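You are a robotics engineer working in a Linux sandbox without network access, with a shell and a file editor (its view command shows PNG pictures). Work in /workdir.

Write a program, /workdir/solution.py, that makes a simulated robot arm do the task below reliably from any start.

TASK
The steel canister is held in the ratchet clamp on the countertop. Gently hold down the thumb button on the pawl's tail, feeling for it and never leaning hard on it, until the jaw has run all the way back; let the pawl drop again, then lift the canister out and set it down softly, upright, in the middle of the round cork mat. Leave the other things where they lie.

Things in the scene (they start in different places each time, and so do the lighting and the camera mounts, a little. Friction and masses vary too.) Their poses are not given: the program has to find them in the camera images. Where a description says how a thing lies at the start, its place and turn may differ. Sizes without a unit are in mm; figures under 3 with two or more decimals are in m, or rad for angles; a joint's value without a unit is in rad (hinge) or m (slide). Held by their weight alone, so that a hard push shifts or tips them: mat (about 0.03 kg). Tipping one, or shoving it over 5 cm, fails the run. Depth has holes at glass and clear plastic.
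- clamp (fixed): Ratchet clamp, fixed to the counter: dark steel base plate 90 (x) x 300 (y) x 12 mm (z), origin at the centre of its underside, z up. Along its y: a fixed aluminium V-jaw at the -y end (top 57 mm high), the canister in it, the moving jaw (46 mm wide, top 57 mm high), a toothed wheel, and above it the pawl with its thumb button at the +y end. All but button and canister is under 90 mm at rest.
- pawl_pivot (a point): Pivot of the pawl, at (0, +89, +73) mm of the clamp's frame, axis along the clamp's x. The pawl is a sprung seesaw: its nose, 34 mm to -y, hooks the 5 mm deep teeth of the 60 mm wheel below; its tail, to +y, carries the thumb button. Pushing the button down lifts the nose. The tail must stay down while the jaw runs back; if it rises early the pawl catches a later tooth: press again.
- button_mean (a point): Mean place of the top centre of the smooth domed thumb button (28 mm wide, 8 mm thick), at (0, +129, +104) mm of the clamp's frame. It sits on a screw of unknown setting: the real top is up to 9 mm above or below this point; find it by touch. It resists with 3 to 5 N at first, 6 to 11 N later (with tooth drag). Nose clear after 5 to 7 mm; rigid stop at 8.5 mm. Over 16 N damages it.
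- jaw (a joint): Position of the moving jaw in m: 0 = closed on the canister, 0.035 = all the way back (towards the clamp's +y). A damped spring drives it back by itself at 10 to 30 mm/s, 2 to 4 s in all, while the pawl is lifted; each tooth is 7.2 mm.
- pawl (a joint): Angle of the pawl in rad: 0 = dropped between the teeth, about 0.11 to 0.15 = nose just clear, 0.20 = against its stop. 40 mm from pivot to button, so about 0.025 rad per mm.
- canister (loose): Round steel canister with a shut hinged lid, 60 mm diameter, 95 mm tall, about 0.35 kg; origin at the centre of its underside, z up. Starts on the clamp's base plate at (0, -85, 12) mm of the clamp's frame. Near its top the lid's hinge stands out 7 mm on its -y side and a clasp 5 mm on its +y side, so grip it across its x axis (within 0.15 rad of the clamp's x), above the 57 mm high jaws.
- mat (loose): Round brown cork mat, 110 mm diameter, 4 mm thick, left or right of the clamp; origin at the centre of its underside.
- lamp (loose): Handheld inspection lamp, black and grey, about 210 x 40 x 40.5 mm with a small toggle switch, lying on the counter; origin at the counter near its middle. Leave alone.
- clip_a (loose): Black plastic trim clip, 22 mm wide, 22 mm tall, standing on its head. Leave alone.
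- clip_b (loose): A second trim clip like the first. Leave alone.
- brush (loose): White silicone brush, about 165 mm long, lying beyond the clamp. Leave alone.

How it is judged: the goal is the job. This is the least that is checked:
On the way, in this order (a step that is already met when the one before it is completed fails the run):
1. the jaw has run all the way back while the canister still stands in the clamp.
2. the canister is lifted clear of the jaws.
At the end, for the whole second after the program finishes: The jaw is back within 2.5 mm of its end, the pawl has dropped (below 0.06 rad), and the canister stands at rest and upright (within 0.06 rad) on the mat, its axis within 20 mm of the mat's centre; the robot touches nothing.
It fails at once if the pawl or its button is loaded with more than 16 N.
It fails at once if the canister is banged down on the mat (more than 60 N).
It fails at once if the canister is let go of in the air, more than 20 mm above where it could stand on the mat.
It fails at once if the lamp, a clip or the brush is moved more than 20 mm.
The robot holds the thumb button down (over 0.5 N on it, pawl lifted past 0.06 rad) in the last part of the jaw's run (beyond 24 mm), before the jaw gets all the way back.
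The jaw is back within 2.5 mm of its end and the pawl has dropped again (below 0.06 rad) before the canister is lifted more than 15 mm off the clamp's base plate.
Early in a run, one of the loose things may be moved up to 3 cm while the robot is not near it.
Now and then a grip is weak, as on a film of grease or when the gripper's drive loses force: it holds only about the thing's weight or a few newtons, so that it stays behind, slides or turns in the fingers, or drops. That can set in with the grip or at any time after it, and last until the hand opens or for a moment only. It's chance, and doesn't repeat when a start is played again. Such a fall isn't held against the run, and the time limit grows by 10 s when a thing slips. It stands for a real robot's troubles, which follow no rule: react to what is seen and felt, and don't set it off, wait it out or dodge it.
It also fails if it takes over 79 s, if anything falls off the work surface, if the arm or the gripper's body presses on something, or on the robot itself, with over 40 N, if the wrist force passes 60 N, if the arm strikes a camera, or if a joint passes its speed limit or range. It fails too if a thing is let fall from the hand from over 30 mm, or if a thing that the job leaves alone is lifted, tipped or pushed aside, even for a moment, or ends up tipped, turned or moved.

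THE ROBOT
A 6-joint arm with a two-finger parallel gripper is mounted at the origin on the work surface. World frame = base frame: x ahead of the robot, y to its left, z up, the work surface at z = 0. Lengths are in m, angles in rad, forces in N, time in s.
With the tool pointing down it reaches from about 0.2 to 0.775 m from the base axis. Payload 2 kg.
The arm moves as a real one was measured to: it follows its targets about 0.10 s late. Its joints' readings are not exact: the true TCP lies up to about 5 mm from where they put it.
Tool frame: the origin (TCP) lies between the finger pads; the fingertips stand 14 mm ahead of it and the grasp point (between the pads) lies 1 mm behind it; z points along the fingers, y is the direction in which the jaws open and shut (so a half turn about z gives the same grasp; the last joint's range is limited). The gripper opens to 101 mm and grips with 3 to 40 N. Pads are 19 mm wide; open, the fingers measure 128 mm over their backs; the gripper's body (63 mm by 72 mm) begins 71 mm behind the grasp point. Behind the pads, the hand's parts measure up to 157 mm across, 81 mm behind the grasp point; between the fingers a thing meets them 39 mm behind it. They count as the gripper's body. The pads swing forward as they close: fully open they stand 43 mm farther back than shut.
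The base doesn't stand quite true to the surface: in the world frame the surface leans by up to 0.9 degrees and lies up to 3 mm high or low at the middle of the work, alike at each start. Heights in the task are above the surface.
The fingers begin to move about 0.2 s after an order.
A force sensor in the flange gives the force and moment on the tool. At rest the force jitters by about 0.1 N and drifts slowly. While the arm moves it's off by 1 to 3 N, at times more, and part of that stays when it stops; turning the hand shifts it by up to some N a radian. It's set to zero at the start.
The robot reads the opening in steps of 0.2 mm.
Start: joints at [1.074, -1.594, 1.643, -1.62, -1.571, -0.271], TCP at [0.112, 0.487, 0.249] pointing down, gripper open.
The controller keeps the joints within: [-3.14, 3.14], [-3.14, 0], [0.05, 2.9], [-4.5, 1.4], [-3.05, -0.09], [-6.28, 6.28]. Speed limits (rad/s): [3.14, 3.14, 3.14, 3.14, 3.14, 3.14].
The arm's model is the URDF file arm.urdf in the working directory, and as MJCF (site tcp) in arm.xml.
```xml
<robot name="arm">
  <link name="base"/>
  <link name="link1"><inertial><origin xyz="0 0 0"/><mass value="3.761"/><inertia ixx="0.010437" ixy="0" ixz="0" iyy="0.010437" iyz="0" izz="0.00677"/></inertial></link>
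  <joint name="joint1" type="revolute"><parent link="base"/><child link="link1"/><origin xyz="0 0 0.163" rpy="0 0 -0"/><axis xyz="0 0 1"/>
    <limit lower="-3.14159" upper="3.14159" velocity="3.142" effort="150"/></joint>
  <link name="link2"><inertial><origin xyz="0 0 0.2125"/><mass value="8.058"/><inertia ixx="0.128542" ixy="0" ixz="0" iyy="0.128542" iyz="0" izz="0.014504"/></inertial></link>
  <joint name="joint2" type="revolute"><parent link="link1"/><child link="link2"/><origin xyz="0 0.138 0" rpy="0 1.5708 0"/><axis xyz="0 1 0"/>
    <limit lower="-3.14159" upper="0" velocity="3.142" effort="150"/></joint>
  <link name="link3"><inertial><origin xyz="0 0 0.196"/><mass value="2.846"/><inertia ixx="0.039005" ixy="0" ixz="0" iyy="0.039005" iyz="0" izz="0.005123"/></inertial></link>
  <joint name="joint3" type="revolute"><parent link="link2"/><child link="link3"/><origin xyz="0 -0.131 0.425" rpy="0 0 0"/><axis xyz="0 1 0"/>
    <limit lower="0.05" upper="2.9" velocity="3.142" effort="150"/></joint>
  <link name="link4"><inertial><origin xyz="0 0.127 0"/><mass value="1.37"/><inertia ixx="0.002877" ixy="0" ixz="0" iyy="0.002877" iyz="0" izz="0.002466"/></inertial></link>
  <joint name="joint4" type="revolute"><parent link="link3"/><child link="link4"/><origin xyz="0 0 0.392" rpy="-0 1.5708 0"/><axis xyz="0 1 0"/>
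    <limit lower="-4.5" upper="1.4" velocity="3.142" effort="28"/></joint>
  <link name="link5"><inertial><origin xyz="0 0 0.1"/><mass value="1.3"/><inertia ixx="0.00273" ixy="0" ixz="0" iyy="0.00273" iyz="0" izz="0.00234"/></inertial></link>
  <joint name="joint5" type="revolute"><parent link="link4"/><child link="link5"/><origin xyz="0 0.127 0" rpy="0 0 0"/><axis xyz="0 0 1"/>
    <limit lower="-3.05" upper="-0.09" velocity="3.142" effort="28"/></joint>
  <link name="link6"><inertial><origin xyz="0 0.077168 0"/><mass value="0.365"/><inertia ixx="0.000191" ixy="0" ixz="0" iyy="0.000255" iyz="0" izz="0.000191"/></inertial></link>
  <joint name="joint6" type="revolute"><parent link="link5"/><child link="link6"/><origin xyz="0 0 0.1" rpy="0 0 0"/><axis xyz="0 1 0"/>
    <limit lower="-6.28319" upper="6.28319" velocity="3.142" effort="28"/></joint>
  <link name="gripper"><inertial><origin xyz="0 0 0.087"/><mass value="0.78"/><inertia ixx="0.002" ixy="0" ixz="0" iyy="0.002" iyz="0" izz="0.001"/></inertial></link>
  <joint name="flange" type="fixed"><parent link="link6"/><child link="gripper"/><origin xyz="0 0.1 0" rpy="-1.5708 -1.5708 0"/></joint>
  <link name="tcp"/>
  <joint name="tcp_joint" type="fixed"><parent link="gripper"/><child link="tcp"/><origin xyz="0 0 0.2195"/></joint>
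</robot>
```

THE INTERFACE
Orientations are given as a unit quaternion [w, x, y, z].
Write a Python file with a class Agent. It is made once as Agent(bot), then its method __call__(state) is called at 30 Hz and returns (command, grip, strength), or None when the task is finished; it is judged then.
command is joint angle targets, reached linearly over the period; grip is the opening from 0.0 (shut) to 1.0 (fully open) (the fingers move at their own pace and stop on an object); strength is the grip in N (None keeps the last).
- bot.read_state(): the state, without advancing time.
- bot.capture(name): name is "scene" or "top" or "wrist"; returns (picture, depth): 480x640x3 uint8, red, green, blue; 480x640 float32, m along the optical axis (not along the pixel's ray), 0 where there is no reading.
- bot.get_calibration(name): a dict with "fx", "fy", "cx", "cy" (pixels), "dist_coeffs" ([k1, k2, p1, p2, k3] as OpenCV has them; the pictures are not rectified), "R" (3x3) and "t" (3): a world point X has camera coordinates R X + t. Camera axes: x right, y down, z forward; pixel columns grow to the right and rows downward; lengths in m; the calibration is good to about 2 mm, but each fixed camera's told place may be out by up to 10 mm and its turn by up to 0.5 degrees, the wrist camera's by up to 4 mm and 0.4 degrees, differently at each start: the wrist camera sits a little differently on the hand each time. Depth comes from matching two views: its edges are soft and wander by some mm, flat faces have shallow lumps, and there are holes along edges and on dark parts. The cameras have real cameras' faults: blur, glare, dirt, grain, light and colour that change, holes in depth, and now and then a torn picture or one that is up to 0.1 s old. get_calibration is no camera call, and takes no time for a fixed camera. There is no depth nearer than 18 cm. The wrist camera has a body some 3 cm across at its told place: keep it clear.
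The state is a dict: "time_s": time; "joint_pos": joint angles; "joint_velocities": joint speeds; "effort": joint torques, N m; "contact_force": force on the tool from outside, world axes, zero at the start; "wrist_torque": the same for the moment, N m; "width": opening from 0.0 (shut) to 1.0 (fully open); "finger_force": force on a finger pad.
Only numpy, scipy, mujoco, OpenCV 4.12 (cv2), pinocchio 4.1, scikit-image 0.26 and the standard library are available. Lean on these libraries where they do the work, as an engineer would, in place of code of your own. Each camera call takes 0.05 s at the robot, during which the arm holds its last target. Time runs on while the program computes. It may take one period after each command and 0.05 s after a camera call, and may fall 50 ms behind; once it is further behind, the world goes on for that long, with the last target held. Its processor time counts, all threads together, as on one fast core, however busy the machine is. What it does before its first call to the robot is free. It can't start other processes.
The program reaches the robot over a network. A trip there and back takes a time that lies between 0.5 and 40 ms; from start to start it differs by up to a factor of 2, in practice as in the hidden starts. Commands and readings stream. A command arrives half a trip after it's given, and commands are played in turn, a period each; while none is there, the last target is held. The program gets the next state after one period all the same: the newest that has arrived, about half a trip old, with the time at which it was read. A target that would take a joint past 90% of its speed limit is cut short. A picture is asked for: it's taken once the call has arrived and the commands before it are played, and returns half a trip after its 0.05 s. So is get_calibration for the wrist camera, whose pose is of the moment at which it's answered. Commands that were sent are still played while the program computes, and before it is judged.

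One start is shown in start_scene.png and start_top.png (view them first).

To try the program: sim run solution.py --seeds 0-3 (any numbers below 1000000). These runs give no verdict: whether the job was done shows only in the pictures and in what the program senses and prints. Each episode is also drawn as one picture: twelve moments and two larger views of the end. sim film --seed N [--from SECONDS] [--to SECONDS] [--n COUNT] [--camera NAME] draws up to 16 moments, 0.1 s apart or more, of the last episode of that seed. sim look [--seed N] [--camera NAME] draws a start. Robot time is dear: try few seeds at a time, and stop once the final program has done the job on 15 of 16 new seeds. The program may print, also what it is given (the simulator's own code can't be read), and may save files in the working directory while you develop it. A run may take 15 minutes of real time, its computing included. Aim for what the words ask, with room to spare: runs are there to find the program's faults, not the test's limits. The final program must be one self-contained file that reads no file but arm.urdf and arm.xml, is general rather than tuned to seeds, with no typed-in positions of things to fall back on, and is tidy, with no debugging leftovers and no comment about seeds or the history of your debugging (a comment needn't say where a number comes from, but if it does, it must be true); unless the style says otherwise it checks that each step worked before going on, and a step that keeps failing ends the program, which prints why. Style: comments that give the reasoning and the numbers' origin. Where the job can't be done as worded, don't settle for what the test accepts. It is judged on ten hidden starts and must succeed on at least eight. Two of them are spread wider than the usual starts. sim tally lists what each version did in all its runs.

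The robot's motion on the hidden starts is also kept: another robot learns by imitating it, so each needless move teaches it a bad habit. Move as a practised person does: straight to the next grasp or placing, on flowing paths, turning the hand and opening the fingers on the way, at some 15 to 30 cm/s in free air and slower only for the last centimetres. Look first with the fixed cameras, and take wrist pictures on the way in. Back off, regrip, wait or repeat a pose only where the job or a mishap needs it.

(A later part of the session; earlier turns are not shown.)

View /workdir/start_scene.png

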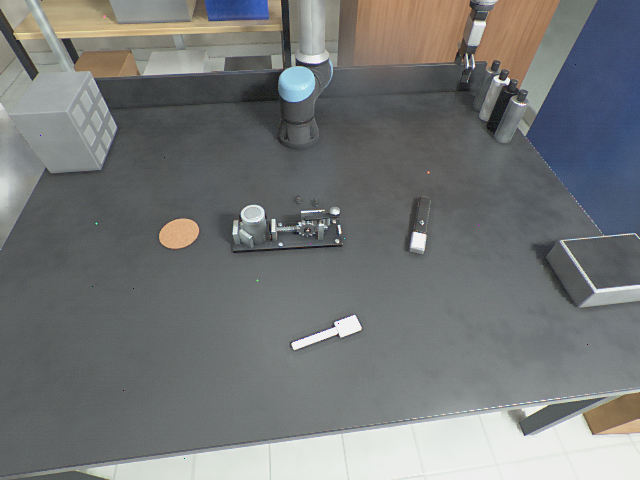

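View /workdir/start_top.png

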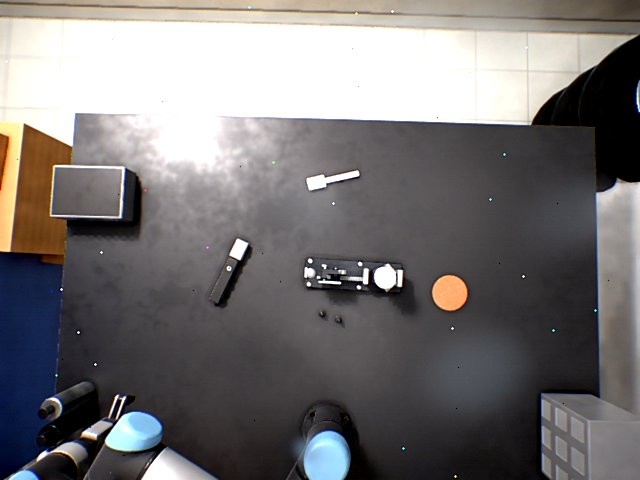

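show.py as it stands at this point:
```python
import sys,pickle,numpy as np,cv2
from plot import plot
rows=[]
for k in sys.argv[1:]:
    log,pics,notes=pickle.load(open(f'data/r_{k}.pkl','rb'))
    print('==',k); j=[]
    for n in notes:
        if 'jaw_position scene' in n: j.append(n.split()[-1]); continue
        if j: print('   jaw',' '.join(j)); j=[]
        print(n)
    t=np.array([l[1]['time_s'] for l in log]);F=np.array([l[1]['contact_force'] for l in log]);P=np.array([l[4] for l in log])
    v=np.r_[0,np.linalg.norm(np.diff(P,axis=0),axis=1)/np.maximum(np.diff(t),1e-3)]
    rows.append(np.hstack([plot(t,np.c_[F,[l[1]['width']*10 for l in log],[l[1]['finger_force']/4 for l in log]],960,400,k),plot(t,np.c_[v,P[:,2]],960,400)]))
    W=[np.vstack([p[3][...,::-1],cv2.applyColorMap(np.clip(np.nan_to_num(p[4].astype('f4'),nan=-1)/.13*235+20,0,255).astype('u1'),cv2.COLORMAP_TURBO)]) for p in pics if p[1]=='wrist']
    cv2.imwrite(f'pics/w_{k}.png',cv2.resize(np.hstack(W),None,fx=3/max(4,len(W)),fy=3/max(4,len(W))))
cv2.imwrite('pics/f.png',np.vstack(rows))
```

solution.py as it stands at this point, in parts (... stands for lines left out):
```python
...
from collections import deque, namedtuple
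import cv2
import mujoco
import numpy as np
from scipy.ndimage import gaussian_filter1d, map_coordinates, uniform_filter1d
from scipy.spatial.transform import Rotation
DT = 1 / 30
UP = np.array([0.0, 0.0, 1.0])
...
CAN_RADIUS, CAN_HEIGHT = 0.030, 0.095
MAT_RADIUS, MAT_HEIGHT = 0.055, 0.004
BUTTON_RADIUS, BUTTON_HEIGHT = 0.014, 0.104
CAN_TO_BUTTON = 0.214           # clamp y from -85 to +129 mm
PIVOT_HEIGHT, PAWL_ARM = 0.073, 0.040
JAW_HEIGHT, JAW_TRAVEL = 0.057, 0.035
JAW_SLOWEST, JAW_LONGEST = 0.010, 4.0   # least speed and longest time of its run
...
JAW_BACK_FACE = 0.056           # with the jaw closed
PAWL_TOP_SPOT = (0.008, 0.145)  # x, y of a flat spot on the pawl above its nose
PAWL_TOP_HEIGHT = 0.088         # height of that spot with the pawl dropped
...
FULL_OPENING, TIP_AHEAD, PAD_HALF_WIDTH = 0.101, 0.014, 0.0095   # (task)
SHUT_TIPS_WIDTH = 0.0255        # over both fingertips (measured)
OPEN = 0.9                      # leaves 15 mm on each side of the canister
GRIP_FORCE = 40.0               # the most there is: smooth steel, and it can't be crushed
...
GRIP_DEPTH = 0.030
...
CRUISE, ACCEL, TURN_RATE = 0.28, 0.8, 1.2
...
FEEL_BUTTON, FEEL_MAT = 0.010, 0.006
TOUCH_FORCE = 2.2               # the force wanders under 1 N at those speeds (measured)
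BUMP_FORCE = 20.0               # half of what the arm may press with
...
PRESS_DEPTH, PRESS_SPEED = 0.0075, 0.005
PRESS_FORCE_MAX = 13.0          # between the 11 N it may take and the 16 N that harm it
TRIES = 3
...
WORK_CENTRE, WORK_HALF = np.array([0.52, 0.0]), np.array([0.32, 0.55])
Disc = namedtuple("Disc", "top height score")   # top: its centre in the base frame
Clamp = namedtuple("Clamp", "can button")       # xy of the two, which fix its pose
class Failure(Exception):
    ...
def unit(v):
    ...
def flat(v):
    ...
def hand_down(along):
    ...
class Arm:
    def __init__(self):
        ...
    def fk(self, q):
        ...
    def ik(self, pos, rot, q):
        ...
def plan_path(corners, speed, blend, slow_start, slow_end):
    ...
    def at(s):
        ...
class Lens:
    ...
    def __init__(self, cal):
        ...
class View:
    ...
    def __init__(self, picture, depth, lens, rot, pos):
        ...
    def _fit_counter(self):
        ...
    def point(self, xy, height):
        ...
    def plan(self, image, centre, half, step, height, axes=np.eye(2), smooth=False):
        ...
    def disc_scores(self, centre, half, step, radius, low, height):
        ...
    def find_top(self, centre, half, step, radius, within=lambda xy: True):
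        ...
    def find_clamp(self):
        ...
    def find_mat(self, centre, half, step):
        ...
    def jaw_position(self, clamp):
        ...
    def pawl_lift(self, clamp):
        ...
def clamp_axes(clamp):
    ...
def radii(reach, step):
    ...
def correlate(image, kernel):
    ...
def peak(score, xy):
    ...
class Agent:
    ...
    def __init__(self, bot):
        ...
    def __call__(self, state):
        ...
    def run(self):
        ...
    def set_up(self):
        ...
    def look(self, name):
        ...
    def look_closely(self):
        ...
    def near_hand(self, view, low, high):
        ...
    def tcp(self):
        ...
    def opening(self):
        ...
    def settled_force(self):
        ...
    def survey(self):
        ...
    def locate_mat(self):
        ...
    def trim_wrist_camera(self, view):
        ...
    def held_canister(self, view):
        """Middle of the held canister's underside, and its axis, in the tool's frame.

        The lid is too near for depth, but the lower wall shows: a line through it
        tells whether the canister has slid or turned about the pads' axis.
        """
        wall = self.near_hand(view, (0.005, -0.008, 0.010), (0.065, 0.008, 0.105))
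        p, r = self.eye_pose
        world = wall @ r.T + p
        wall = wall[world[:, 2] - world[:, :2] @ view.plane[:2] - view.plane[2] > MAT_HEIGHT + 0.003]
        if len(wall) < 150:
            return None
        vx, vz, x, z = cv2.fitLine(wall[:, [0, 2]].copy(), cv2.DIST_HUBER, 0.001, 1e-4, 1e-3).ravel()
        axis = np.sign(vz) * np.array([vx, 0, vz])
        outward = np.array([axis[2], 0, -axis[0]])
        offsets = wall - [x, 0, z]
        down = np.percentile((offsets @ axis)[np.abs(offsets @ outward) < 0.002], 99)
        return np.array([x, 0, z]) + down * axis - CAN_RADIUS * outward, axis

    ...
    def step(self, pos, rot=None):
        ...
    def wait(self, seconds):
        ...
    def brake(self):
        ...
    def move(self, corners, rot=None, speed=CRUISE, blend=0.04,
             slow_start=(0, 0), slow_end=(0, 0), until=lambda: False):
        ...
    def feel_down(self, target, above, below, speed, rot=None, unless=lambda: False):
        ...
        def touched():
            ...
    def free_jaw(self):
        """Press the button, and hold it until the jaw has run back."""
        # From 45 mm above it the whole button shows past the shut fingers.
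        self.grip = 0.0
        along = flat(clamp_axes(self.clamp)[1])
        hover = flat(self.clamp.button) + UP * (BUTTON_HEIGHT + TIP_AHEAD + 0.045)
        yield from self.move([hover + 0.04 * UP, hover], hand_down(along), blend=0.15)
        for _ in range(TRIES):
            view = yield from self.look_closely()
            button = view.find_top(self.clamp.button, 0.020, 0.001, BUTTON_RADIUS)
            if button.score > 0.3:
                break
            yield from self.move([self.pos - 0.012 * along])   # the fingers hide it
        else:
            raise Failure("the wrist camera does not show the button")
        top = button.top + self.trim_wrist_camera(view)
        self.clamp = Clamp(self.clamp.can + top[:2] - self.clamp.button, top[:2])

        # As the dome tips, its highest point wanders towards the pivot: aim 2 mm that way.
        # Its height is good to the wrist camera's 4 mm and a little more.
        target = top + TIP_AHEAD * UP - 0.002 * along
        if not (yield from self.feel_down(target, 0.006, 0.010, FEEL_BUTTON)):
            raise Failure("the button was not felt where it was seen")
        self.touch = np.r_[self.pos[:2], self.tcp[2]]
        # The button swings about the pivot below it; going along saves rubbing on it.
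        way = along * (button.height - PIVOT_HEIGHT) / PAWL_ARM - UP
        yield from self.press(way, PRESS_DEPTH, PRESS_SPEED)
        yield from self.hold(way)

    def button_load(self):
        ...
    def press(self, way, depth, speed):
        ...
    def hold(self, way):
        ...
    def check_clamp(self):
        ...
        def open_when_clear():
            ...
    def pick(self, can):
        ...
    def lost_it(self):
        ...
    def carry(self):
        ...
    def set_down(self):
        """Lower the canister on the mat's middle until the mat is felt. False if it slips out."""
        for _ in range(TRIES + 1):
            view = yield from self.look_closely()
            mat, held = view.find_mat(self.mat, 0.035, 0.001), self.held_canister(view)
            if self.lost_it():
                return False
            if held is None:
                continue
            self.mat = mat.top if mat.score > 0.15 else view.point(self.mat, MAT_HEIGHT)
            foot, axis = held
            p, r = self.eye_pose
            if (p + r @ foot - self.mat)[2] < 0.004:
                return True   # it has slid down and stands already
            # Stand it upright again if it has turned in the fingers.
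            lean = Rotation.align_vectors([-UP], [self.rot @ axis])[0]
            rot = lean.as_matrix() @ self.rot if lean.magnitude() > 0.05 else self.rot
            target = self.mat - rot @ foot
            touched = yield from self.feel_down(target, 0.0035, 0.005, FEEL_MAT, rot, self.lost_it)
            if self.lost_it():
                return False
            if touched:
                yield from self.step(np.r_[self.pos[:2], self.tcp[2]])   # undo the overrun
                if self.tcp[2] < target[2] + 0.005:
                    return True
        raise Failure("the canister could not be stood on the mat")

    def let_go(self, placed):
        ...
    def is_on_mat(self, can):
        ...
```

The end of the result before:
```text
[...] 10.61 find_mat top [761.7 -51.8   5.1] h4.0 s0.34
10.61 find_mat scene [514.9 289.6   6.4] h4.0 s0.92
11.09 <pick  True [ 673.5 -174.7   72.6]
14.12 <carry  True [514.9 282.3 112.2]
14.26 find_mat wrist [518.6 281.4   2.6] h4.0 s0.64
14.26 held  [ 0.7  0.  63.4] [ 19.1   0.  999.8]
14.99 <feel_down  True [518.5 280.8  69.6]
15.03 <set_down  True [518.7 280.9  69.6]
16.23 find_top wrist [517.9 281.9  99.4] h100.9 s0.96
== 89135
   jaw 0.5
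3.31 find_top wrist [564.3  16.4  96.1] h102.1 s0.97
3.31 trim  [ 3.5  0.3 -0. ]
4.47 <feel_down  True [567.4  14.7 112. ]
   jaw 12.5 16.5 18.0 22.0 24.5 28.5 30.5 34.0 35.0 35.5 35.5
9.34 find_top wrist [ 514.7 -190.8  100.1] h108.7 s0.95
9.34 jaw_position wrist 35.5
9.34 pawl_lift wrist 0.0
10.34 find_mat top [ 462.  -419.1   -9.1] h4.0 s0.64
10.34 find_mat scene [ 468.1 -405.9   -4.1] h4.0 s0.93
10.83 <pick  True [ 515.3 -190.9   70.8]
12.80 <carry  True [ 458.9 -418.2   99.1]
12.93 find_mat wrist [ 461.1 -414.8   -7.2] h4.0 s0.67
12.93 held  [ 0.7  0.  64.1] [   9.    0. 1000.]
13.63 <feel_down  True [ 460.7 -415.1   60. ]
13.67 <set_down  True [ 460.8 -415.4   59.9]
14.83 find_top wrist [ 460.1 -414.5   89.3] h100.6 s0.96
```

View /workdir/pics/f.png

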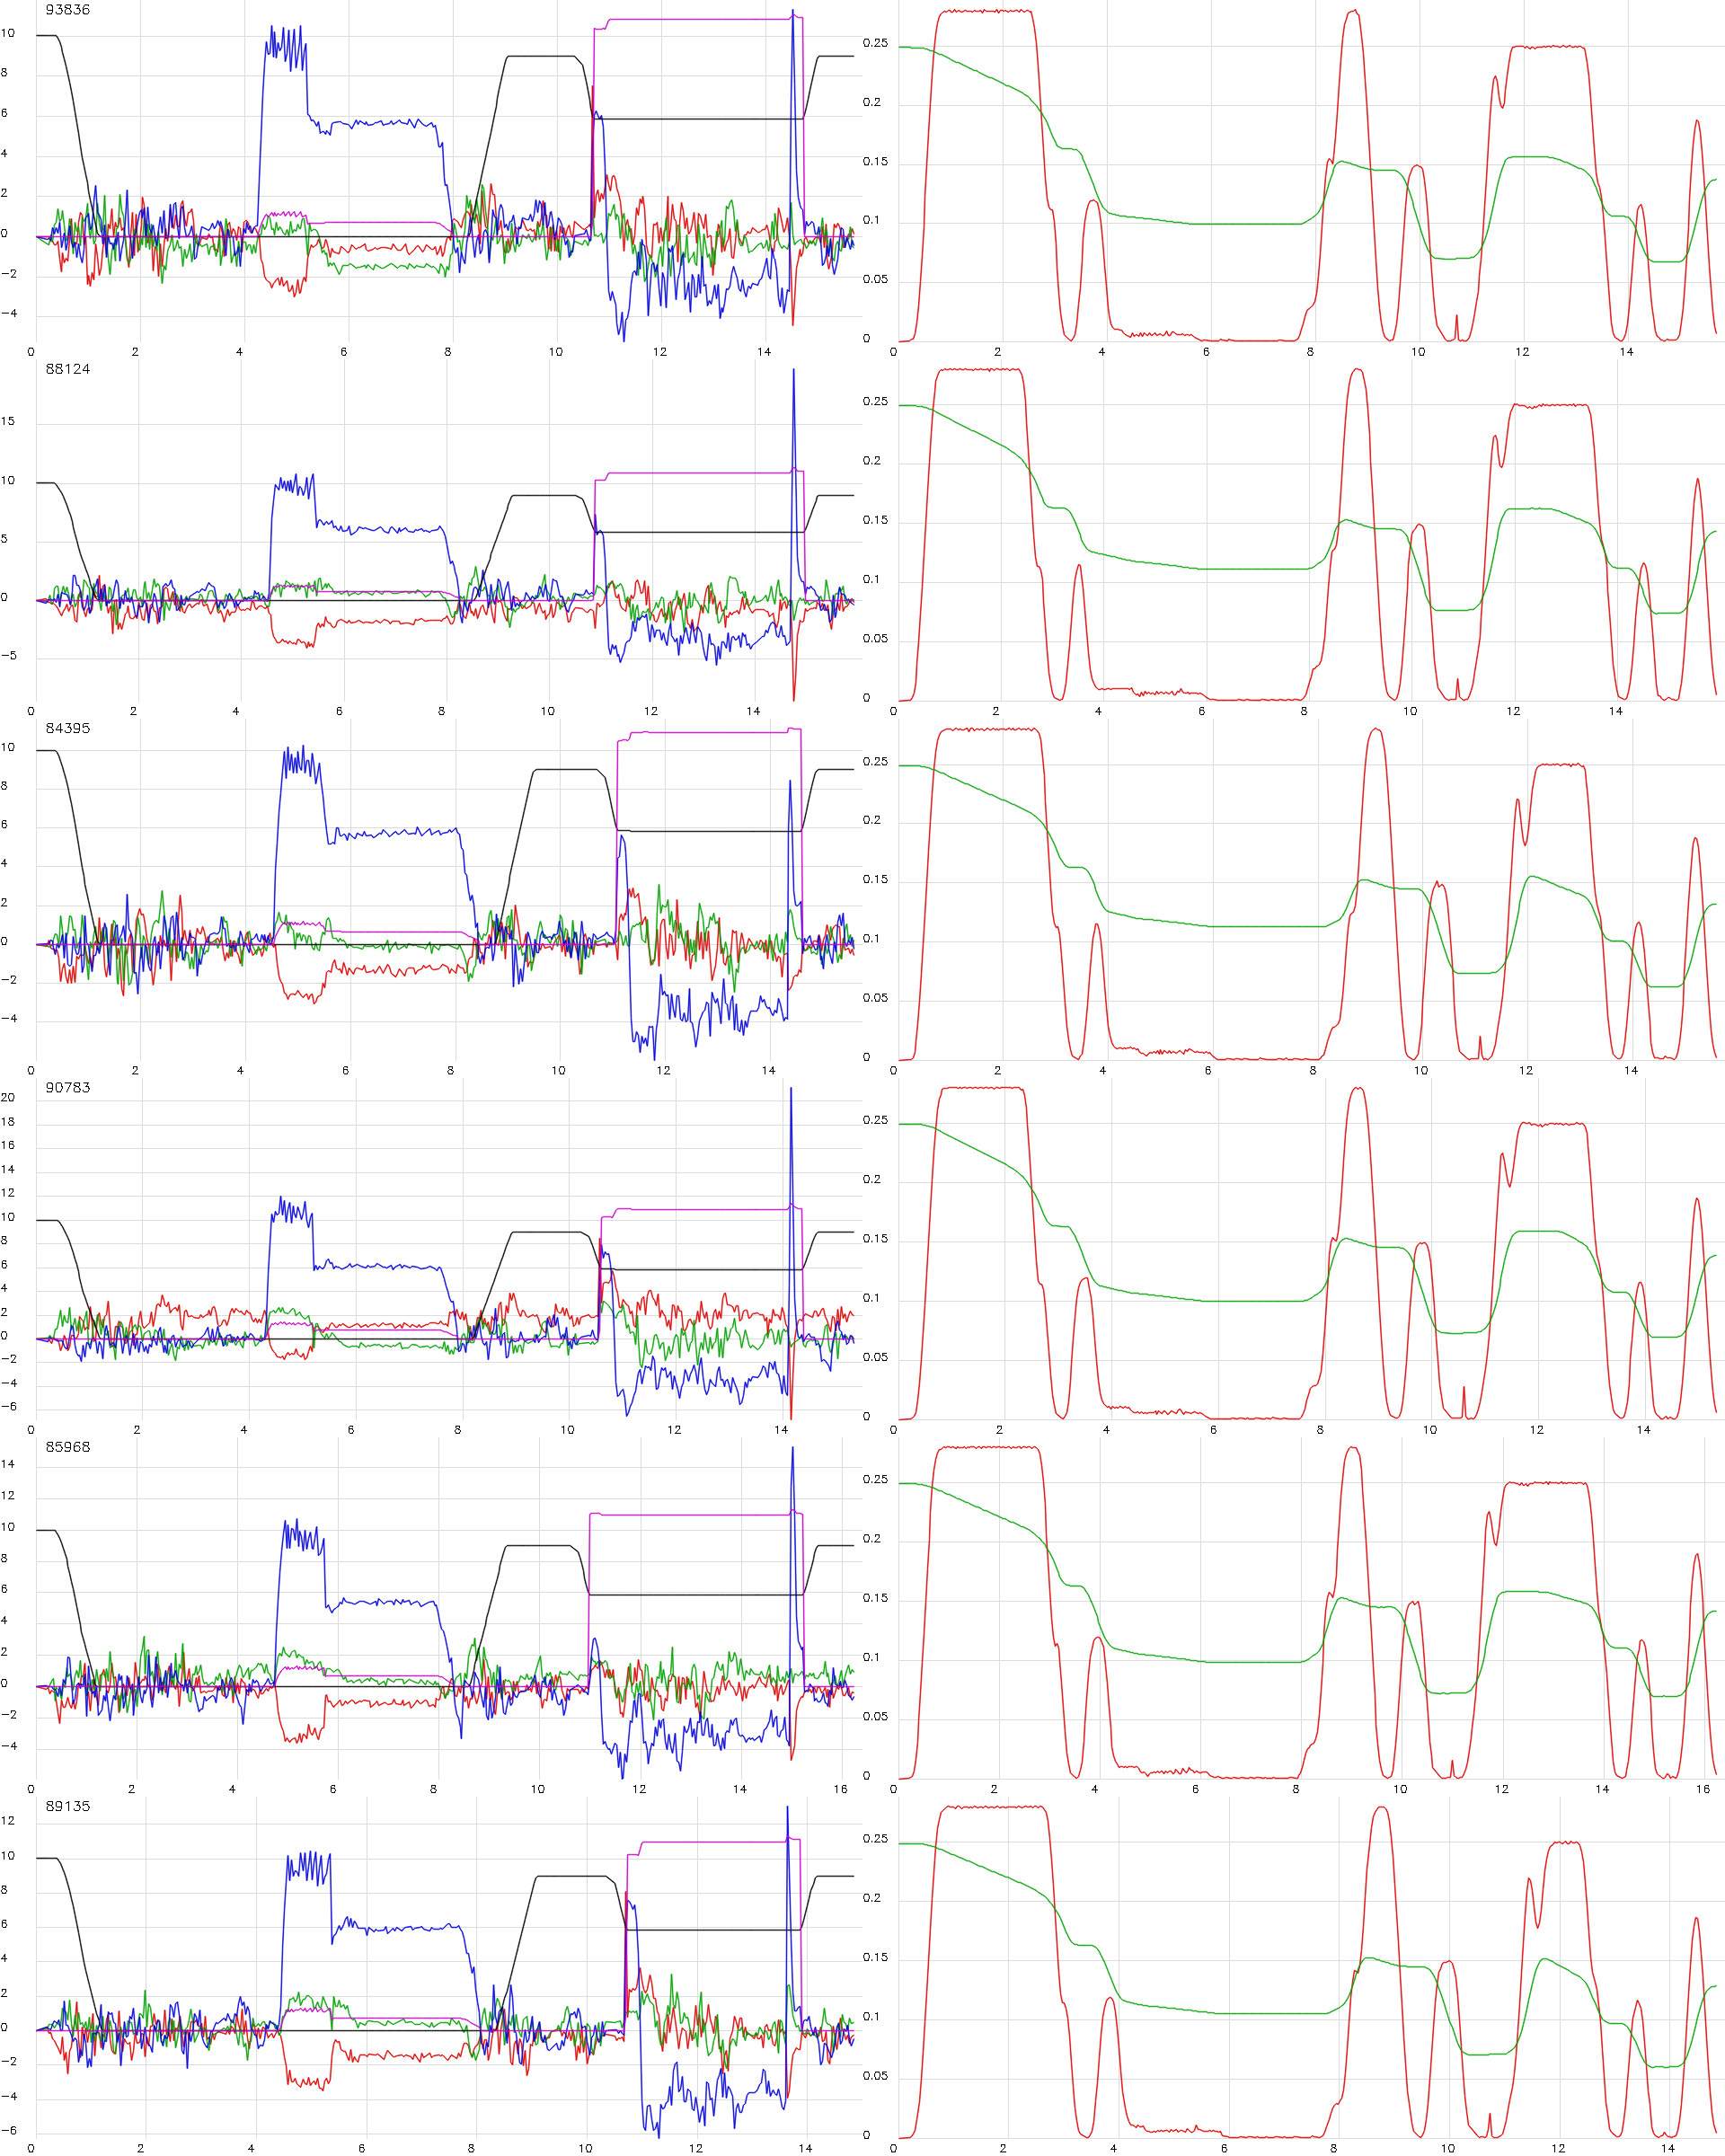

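```bash
cd /workdir; python3 - <<'E'
s=open('solution.py').read()
s=s.replace('''< 0.002], 99)
''','''< 0.002], 99)
        down += 0.003   # the depth blurs away the wall's last millimetres (measured)
''')
s=s.replace("self.feel_down(target, 0.006, 0.010, FEEL_BUTTON)","self.feel_down(target, 0.007, 0.010, FEEL_BUTTON)")
s=s.replace("self.feel_down(target, 0.0035, 0.005, FEEL_MAT","self.feel_down(target, 0.003, 0.005, FEEL_MAT")
open('solution.py','w').write(s)
E
cat > fault.py <<'E'

_B=Agent
class Agent(_B):
    t0=None; done=False; early=False
    def hold(s,way):
        if MODE=='early' and not s.early:
            s.early=True; yield from s.wait(.2); return
        yield from super().hold(way)
    def __call__(s,st):
        r=super().__call__(st)
        if r is None: return r
        q,g,f=r
        if s.tag=='carry' and s.t0 is None: s.t0=st['time_s']
        if s.t0 is not None and not s.done:
            t=st['time_s']-s.t0
            if s.tag=='let_go': s.done=True
            elif MODE=='drop' and T0<t<T0+T1: g=.615
            elif MODE=='weak' and t>T0: f=3.
        return q,g,f
E
mk(){ (cat solution.py devtail.py fault.py; echo "MODE,T0,T1='$1',$2,$3") > dev.py; sim run dev.py --seeds $4; }
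(mk drop -1 1.35 11; mk drop 1.2 .3 6; mk weak 0 0 12; mk early 0 0 13; mk drop .75 .3 7) | tee out.txt;  python3 show.py $(grep -o 'log [0-9]*' out.txt | cut -c5-) | grep -v '>\|<press\|<free\|<hold\|<check'
```

```text
seed 11: ran (19.82 s, 0.06 s of it while the program computed)
  peaks (forces smoothed over 0.04 s; joint_speed as a share of its limit): {'wrist_N': 8.75, 'joint_speed': 0.2}
  printed:
    the canister slipped from the fingers: fetching it again
    log 89308
seed 11 drawn, picture: /workdir/pics/film_17_11.png
1 run
seed 6: ran (17.13 s, 0.05 s of it while the program computed)
  peaks (forces smoothed over 0.04 s; joint_speed as a share of its limit): {'wrist_N': 10.47, 'joint_speed': 0.22}
  printed:
    the canister slipped from the fingers: fetching it again
    stopped: the canister is not seen standing upright anywhere
    log 88124
seed 6 drawn, picture: /workdir/pics/film_18_6.png
1 run
seed 12: ran (17.08 s, 0.05 s of it while the program computed)
  peaks (forces smoothed over 0.04 s; joint_speed as a share of its limit): {'wrist_N': 11.52, 'joint_speed': 0.22}
  printed:
    log 90069
seed 12 drawn, picture: /workdir/pics/film_19_12.png
1 run
seed 13: ran (21.95 s, 0.12 s of it while the program computed)
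  peaks (forces smoothed over 0.04 s; joint_speed as a share of its limit): {'wrist_N': 8.96, 'joint_speed': 0.2}
  printed:
    jaw at 23.0 mm, pawl up 0.2 mm: pressing again
    log 88316
seed 13 drawn, picture: /workdir/pics/film_20_13.png
1 run
seed 7: ran (17.01 s, 0.05 s of it while the program computed)
  peaks (forces smoothed over 0.04 s; joint_speed as a share of its limit): {'wrist_N': 9.51, 'joint_speed': 0.2}
  printed:
    the canister slipped from the fingers: fetching it again
    stopped: the canister is not seen standing upright anywhere
    log 84395
seed 7 drawn, picture: /workdir/pics/film_21_7.png
1 run
== 89308
0.00 find_top top [587.5 -93.4 105.3] h110.4 s0.80
0.00 find_top top [657.  109.8 107.6] h110.9 s0.70
0.00 find_top scene [594.6 -99.2 105.6] h109.2 s0.95
0.00 find_top scene [663.1 102.3 109.8] h111.6 s0.82
   jaw 0.0
3.34 find_top wrist [664.8 103.8 107.3] h111.4 s0.92
3.34 trim  [ 0.1  1.8 -0. ]
4.54 <feel_down  True [664.3 103.8 122.7]
   jaw 10.5 14.5 17.0 20.0 23.5 25.5 29.0 32.0 34.0 36.0 35.5
9.32 find_top wrist [594.9 -95.9 102. ] h108.4 s0.95
9.32 jaw_position wrist 35.0
9.32 pawl_lift wrist -0.3
10.31 find_mat top [ 565.3 -331.5   -2.8] h4.0 s0.73
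10.31 find_mat scene [ 569.3 -334.6   -1.8] h4.0 s0.89
10.79 <pick  True [595.2 -95.9  72.5]
11.66 <carry  False [ 594.2 -112.5  157. ]
12.72 find_top wrist [595.3 -96.1 102. ] h108.6 s0.97
12.72 <let_go  [595.3 -96.1 102. ] h108.6 s0.97 [ 593.7 -115.   159.6]
13.78 find_mat top [ 562.9 -330.2   -2.5] h4.0 s0.93
13.78 find_mat scene [ 569.4 -334.5   -1.6] h4.0 s0.90
14.27 <pick  True [595.4 -96.1  72.4]
16.23 <carry  True [ 569.6 -331.7  102.6]
16.37 find_mat wrist [ 569.1 -331.1   -5.4] h4.0 s0.67
16.37 held  [ 0.2  0.  65.9] [   6.3    0.  1000. ]
17.27 <feel_down  True [ 568.9 -331.2   61.6]
17.30 <set_down  True [ 568.9 -331.3   61.5]
18.47 find_top wrist [ 568.7 -331.3   91.1] h100.4 s0.96
18.47 <let_go  [ 568.7 -331.3   91.1] h100.4 s0.96 [ 569.2 -331.4  131.3]
== 88124
0.00 find_top top [542.5 -88.8 106. ] h108.6 s0.93
0.00 find_top top [560.5 122.9 108.7] h110.3 s0.60
0.00 find_top scene [550.4 -85.8 105.9] h108.3 s0.94
0.00 find_top scene [567.3 128.  107.4] h107.1 s0.70
   jaw 2.0
3.03 find_top wrist [561.7 126.6 106.7] h106.6 s0.95
3.03 trim  [-0.5 -2.   0. ]
4.67 <feel_down  True [561.2 122.7 117.8]
   jaw 13.0 15.0 20.5 22.5 25.5 27.0 29.5 33.0 35.5 36.0 36.5 35.5
9.63 find_top wrist [541.2 -88.1 106. ] h108.5 s0.95
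9.63 jaw_position wrist 35.0
9.63 pawl_lift wrist -0.3
10.60 find_mat top [439.4 370.4   3.2] h4.0 s0.34
10.60 find_mat scene [443.6 364.9   6.7] h4.0 s0.57
11.08 <pick  True [541.8 -88.1  76.7]
13.08 <carry  False [468.8 199.7 159.1]
14.15 find_top wrist [544.9 115.8 105.6] h105.9 s0.08
14.15 find_top top None
14.15 find_top scene None
14.76 find_top wrist [544.1 116.7 106.4] h106.6 s0.11
14.76 find_top top None
14.76 find_top scene None
15.36 find_top wrist [544.5 115.9 106.3] h106.6 s0.11
15.36 find_top top None
15.36 find_top scene None
== 90069
0.00 find_top top [ 448.1 -120.8  102.1] h107.0 s0.86
0.00 find_top top [498.2  87.6 107.4] h109.1 s0.78
0.00 find_top scene [ 452.1 -124.3   94.6] h108.6 s0.91
0.00 find_top scene [499.1  81.2  97.4] h109.5 s0.67
   jaw 0.0
2.93 find_top wrist [494.4  84.4 109.3] h110.7 s0.94
2.93 trim  [ 0.3 -3.5 -0. ]
4.46 <feel_down  True [494.3  79.  121.2]
   jaw 10.0 15.0 16.0 18.5 23.0 24.5 27.5 30.0 32.5 32.5 33.5 33.5 33.5
9.55 find_top wrist [ 445.3 -128.1  104.8] h108.6 s0.95
9.55 jaw_position wrist 35.5
9.55 pawl_lift wrist -0.4
10.54 find_mat top [ 421.  -431.6   -6.5] h4.0 s0.92
10.54 find_mat scene [ 424.1 -438.2  -13. ] h4.0 s0.93
11.03 <pick  True [ 446.2 -128.2   75.5]
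13.29 <carry  True [ 417.5 -440.1  103.7]
13.43 find_mat wrist [ 418.  -439.2   -3.7] h4.0 s0.69
13.43 held  [ 1.6  0.  67.6] [ 15.5   0.  999.9]
14.53 <feel_down  True [ 417.5 -440.5   63.6]
14.56 <set_down  True [ 417.5 -440.6   63.6]
15.72 find_top wrist [ 417.  -439.3   92.8] h100.5 s0.96
15.72 <let_go  [ 417.  -439.3   92.8] h100.5 s0.96 [ 417.7 -440.8  132.2]
== 88316
0.00 find_top top [595.  -31.5 110.6] h107.8 s0.94
0.00 find_top top [631.8 178.8 114.1] h108.5 s0.74
0.00 find_top scene [585.3 -34.2 103.3] h108.1 s0.95
0.00 find_top scene [620.7 175.7 108.6] h111.1 s0.64
   jaw -0.5
3.11 find_top wrist [623.5 174.3 109.4] h111.2 s0.81
3.11 trim  [-1.2 -1.5  0. ]
4.50 <feel_down  True [622.  170.8 122.7]
7.70 find_top wrist [585.2 -39.3 104.5] h108.8 s0.95
7.70 jaw_position wrist 23.0
7.70 pawl_lift wrist 0.2
9.26 find_top wrist [622.1 171.8 109.4] h111.3 s0.98
9.26 trim  [-0.3 -0.1  0. ]
10.66 <feel_down  True [621.5 169.8 122.7]
   jaw 29.5 33.0 32.5 35.0 35.0
14.53 find_top wrist [584.9 -39.3 104.5] h108.8 s0.95
14.53 jaw_position wrist 36.0
14.53 pawl_lift wrist -0.1
15.48 find_mat top [ 533.4 -353.1    1.9] h4.0 s0.94
15.48 find_mat scene [ 521.7 -356.5   -4.6] h4.0 s0.92
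15.97 <pick  True [585.3 -39.4  75. ]
18.30 <carry  True [ 521.9 -360.9  101.8]
18.43 find_mat wrist [ 521.8 -358.7   -4.1] h4.0 s0.66
18.43 held  [ 0.9  0.  66.2] [ 16.2   0.  999.9]
19.32 <feel_down  True [ 521.5 -359.5   63.1]
19.36 <set_down  True [ 521.5 -359.6   63.1]
20.52 find_top wrist [ 521.3 -359.2   92.6] h100.8 s0.95
20.52 <let_go  [ 521.3 -359.2   92.6] h100.8 s0.95 [ 521.7 -359.6  130.8]
== 84395
0.00 find_top top [ 597.8 -116.9  102.9] h110.6 s0.94
0.00 find_top top [640.1  92.4 102.5] h107.6 s0.63
0.00 find_top scene [ 596.7 -111.1  105.8] h108.5 s0.94
0.00 find_top scene [636.9  98.8 109.2] h109.0 s0.68
   jaw 0.0
3.30 find_top wrist [636.9  93.2 105.7] h109.0 s0.95
3.30 trim  [ 1.6 -1.5 -0. ]
4.66 <feel_down  True [638.1  89.8 119.7]
   jaw 9.5 13.5 14.5 19.0 23.5 25.5 28.0 30.5 32.5 33.0 35.0 35.0 35.0
9.80 find_top wrist [ 596.3 -118.6  103.1] h108.8 s0.95
9.80 jaw_position wrist 35.5
9.80 pawl_lift wrist 0.1
10.79 find_mat top [ 505.9 -427.8   -7. ] h4.0 s0.81
10.79 find_mat scene [ 497.3 -415.5   -2.4] h4.0 s0.91
11.28 <pick  True [ 596.9 -118.7   73.8]
12.84 <carry  False [ 539.1 -302.1  145.3]
14.01 find_top wrist None
14.01 find_top top None
14.01 find_top scene None
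14.62 find_top wrist None
14.62 find_top top None
14.62 find_top scene None
15.22 find_top wrist None
15.22 find_top top None
15.22 find_top scene None
```

```bash
cd /workdir; sim film --seed 6 --from 12.1 --to 13.7 --n 16 --camera wrist; sim film --seed 7 --from 11.8 --to 13.4 --n 16 --camera wrist
```

View /workdir/pics/film_18_6.png

View /workdir/pics/film_21_7.png

```text
picture: /workdir/pics/part_0_6.png
picture: /workdir/pics/part_1_7.png
```

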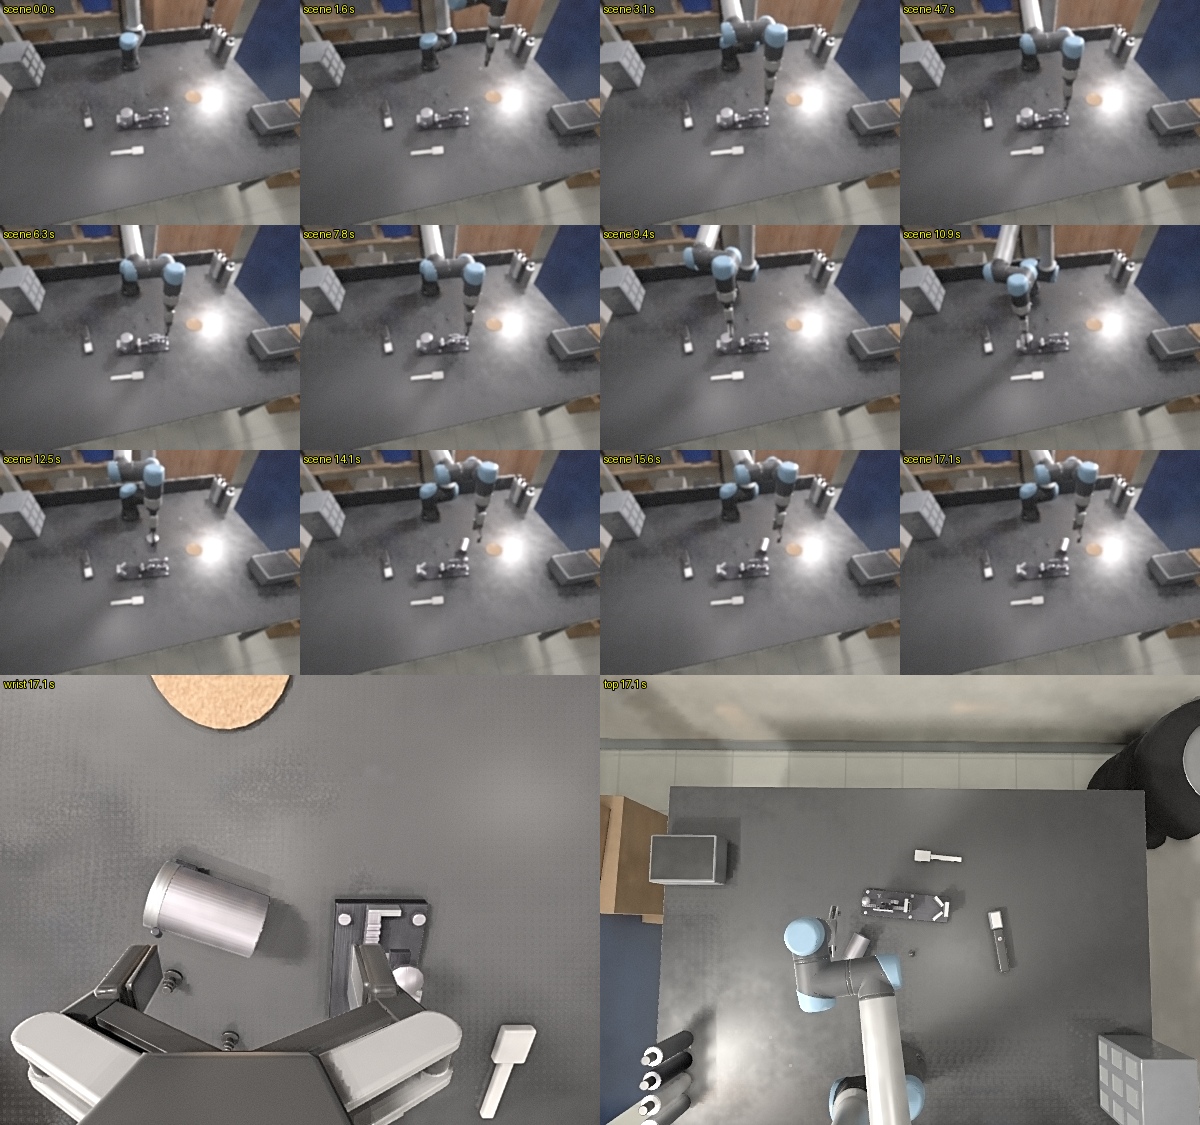

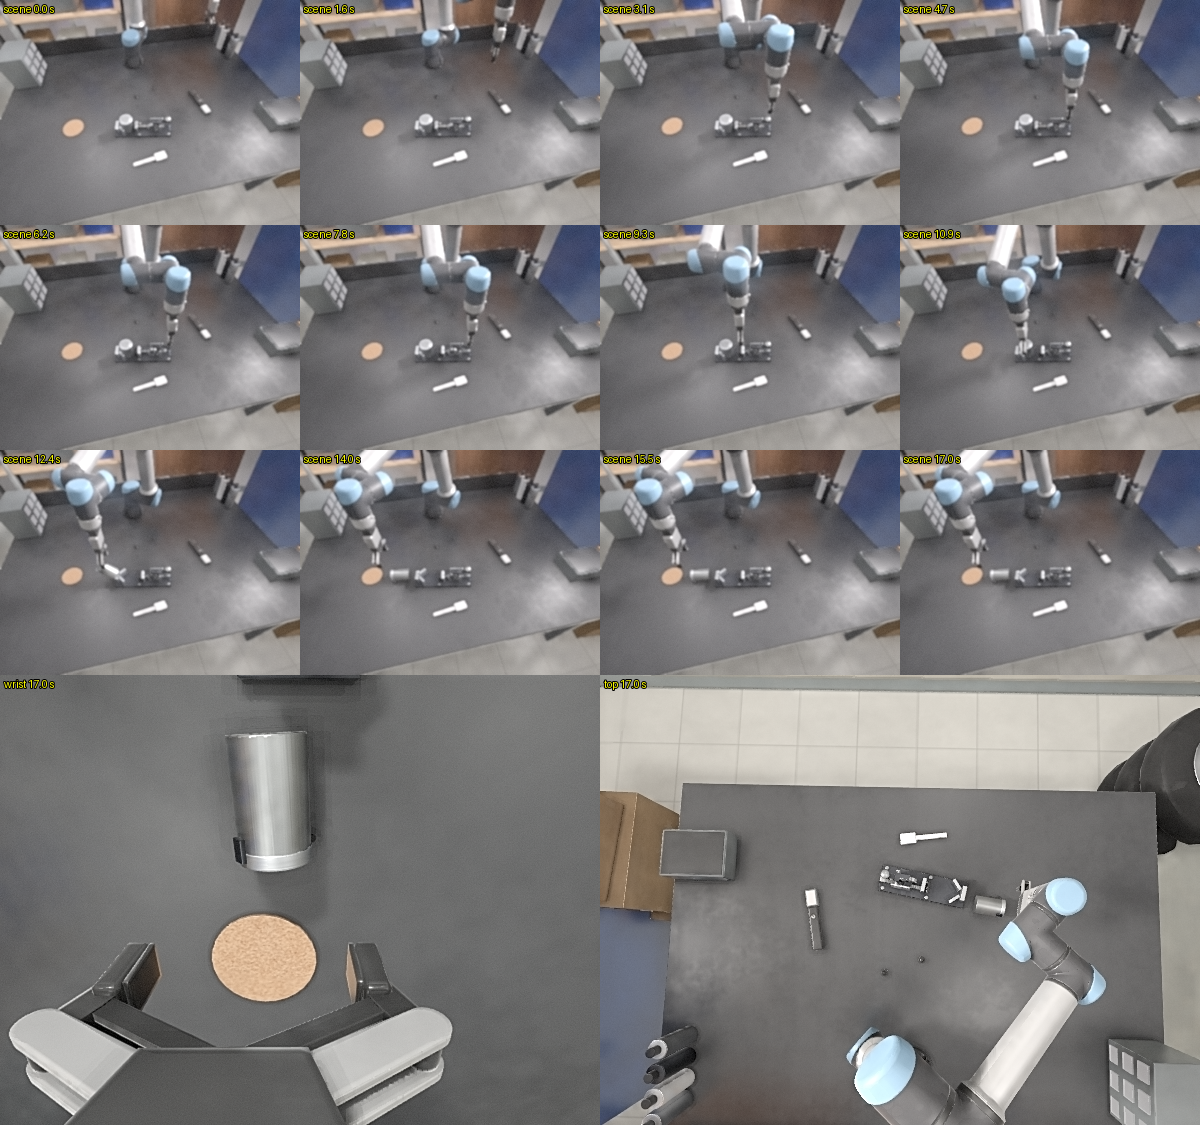

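View /workdir/pics/part_0_6.png

```bash
cd /workdir; cat > t4.py <<'E'
import pickle,numpy as np,cv2
for k in ['89135','85968']:
    log,pics,notes=pickle.load(open(f'data/r_{k}.pkl','rb'))
    for t,n,tag,im,h,P,(p,r) in [x for x in pics if x[1]=='wrist']:
        T=((P-p)@r*1e3).reshape(-1,3)
        m=(abs(T[:,0]-9)<3)&(abs(T[:,2])<22)&((abs(T[:,1])>31)|(tag=='free_jaw'))&(abs(T[:,1])<60)
        if m.sum()>10: print(k,tag,m.sum(),np.percentile(T[m],[2,50,90,98],axis=0).T.round(1).tolist())
ims=[]
for k in ['88124','84395']:
    log,pics,notes=pickle.load(open(f'data/r_{k}.pkl','rb'))
    row=[]
    for nm in ['wrist','scene','top']:
        x=[x for x in pics if x[1]==nm][-1]; row.append(cv2.applyColorMap(np.clip(np.nan_to_num(x[4].astype('f4'),nan=-1)/.08*235+20,0,255).astype('u1'),cv2.COLORMAP_TURBO))
    ims.append(np.hstack(row))
cv2.imwrite('pics/a.png',np.vstack(ims))
E
python3 t4.py
```

View /workdir/pics/a.png

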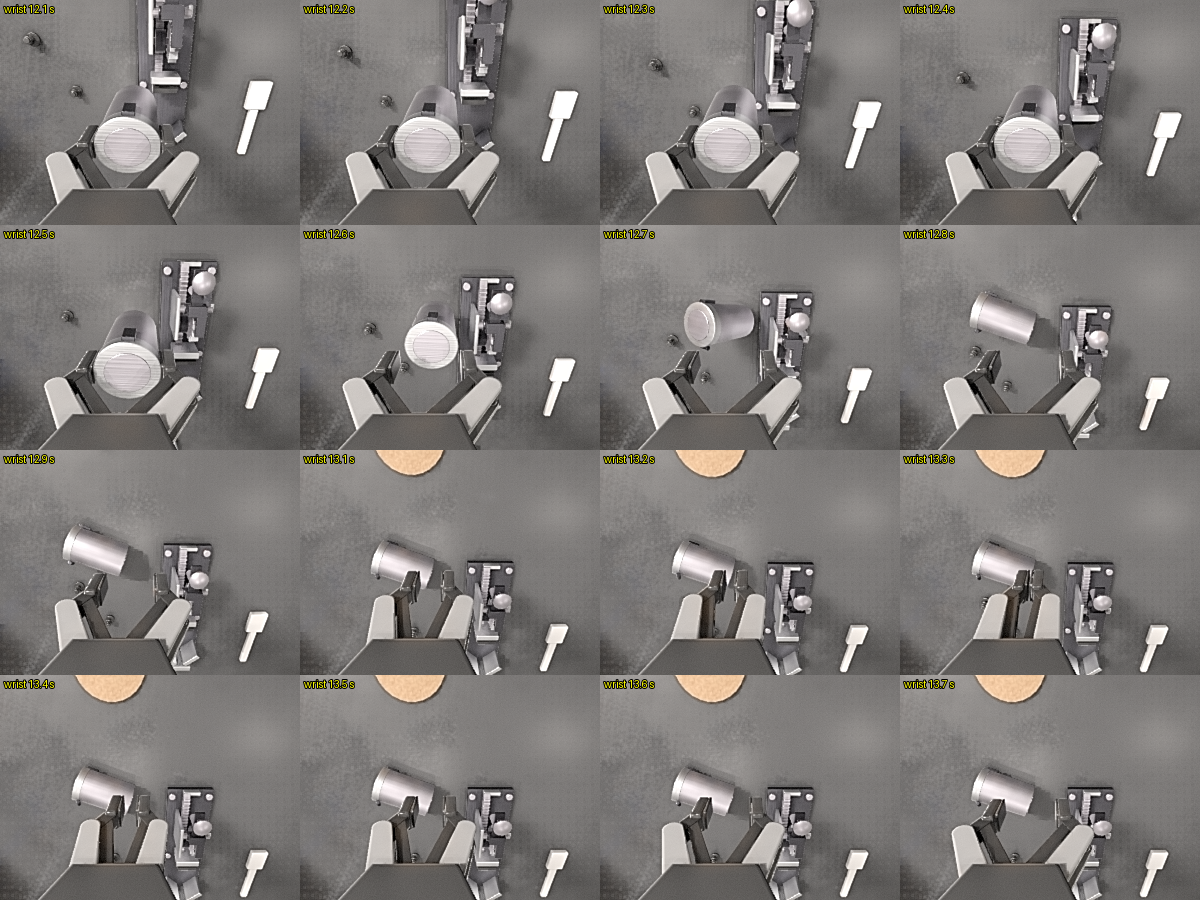

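```text
89135 free_jaw 533 [[6.8, 8.4, 9.0, 9.3], [-16.0, 1.1, 8.0, 9.3], [-3.0, 4.9, 11.7, 13.6]]
89135 set_down 154 [[7.8, 9.7, 10.2, 10.5], [-41.4, 33.5, 39.5, 41.1], [-3.1, -1.1, 1.5, 3.7]]
85968 free_jaw 686 [[9.2, 11.1, 11.7, 12.0], [-12.0, 0.4, 11.3, 13.2], [-1.3, 4.6, 10.2, 13.2]]
85968 set_down 44 [[7.1, 9.4, 10.1, 10.5], [-42.1, 32.2, 38.8, 40.5], [-1.8, -0.8, 2.5, 3.9]]
```

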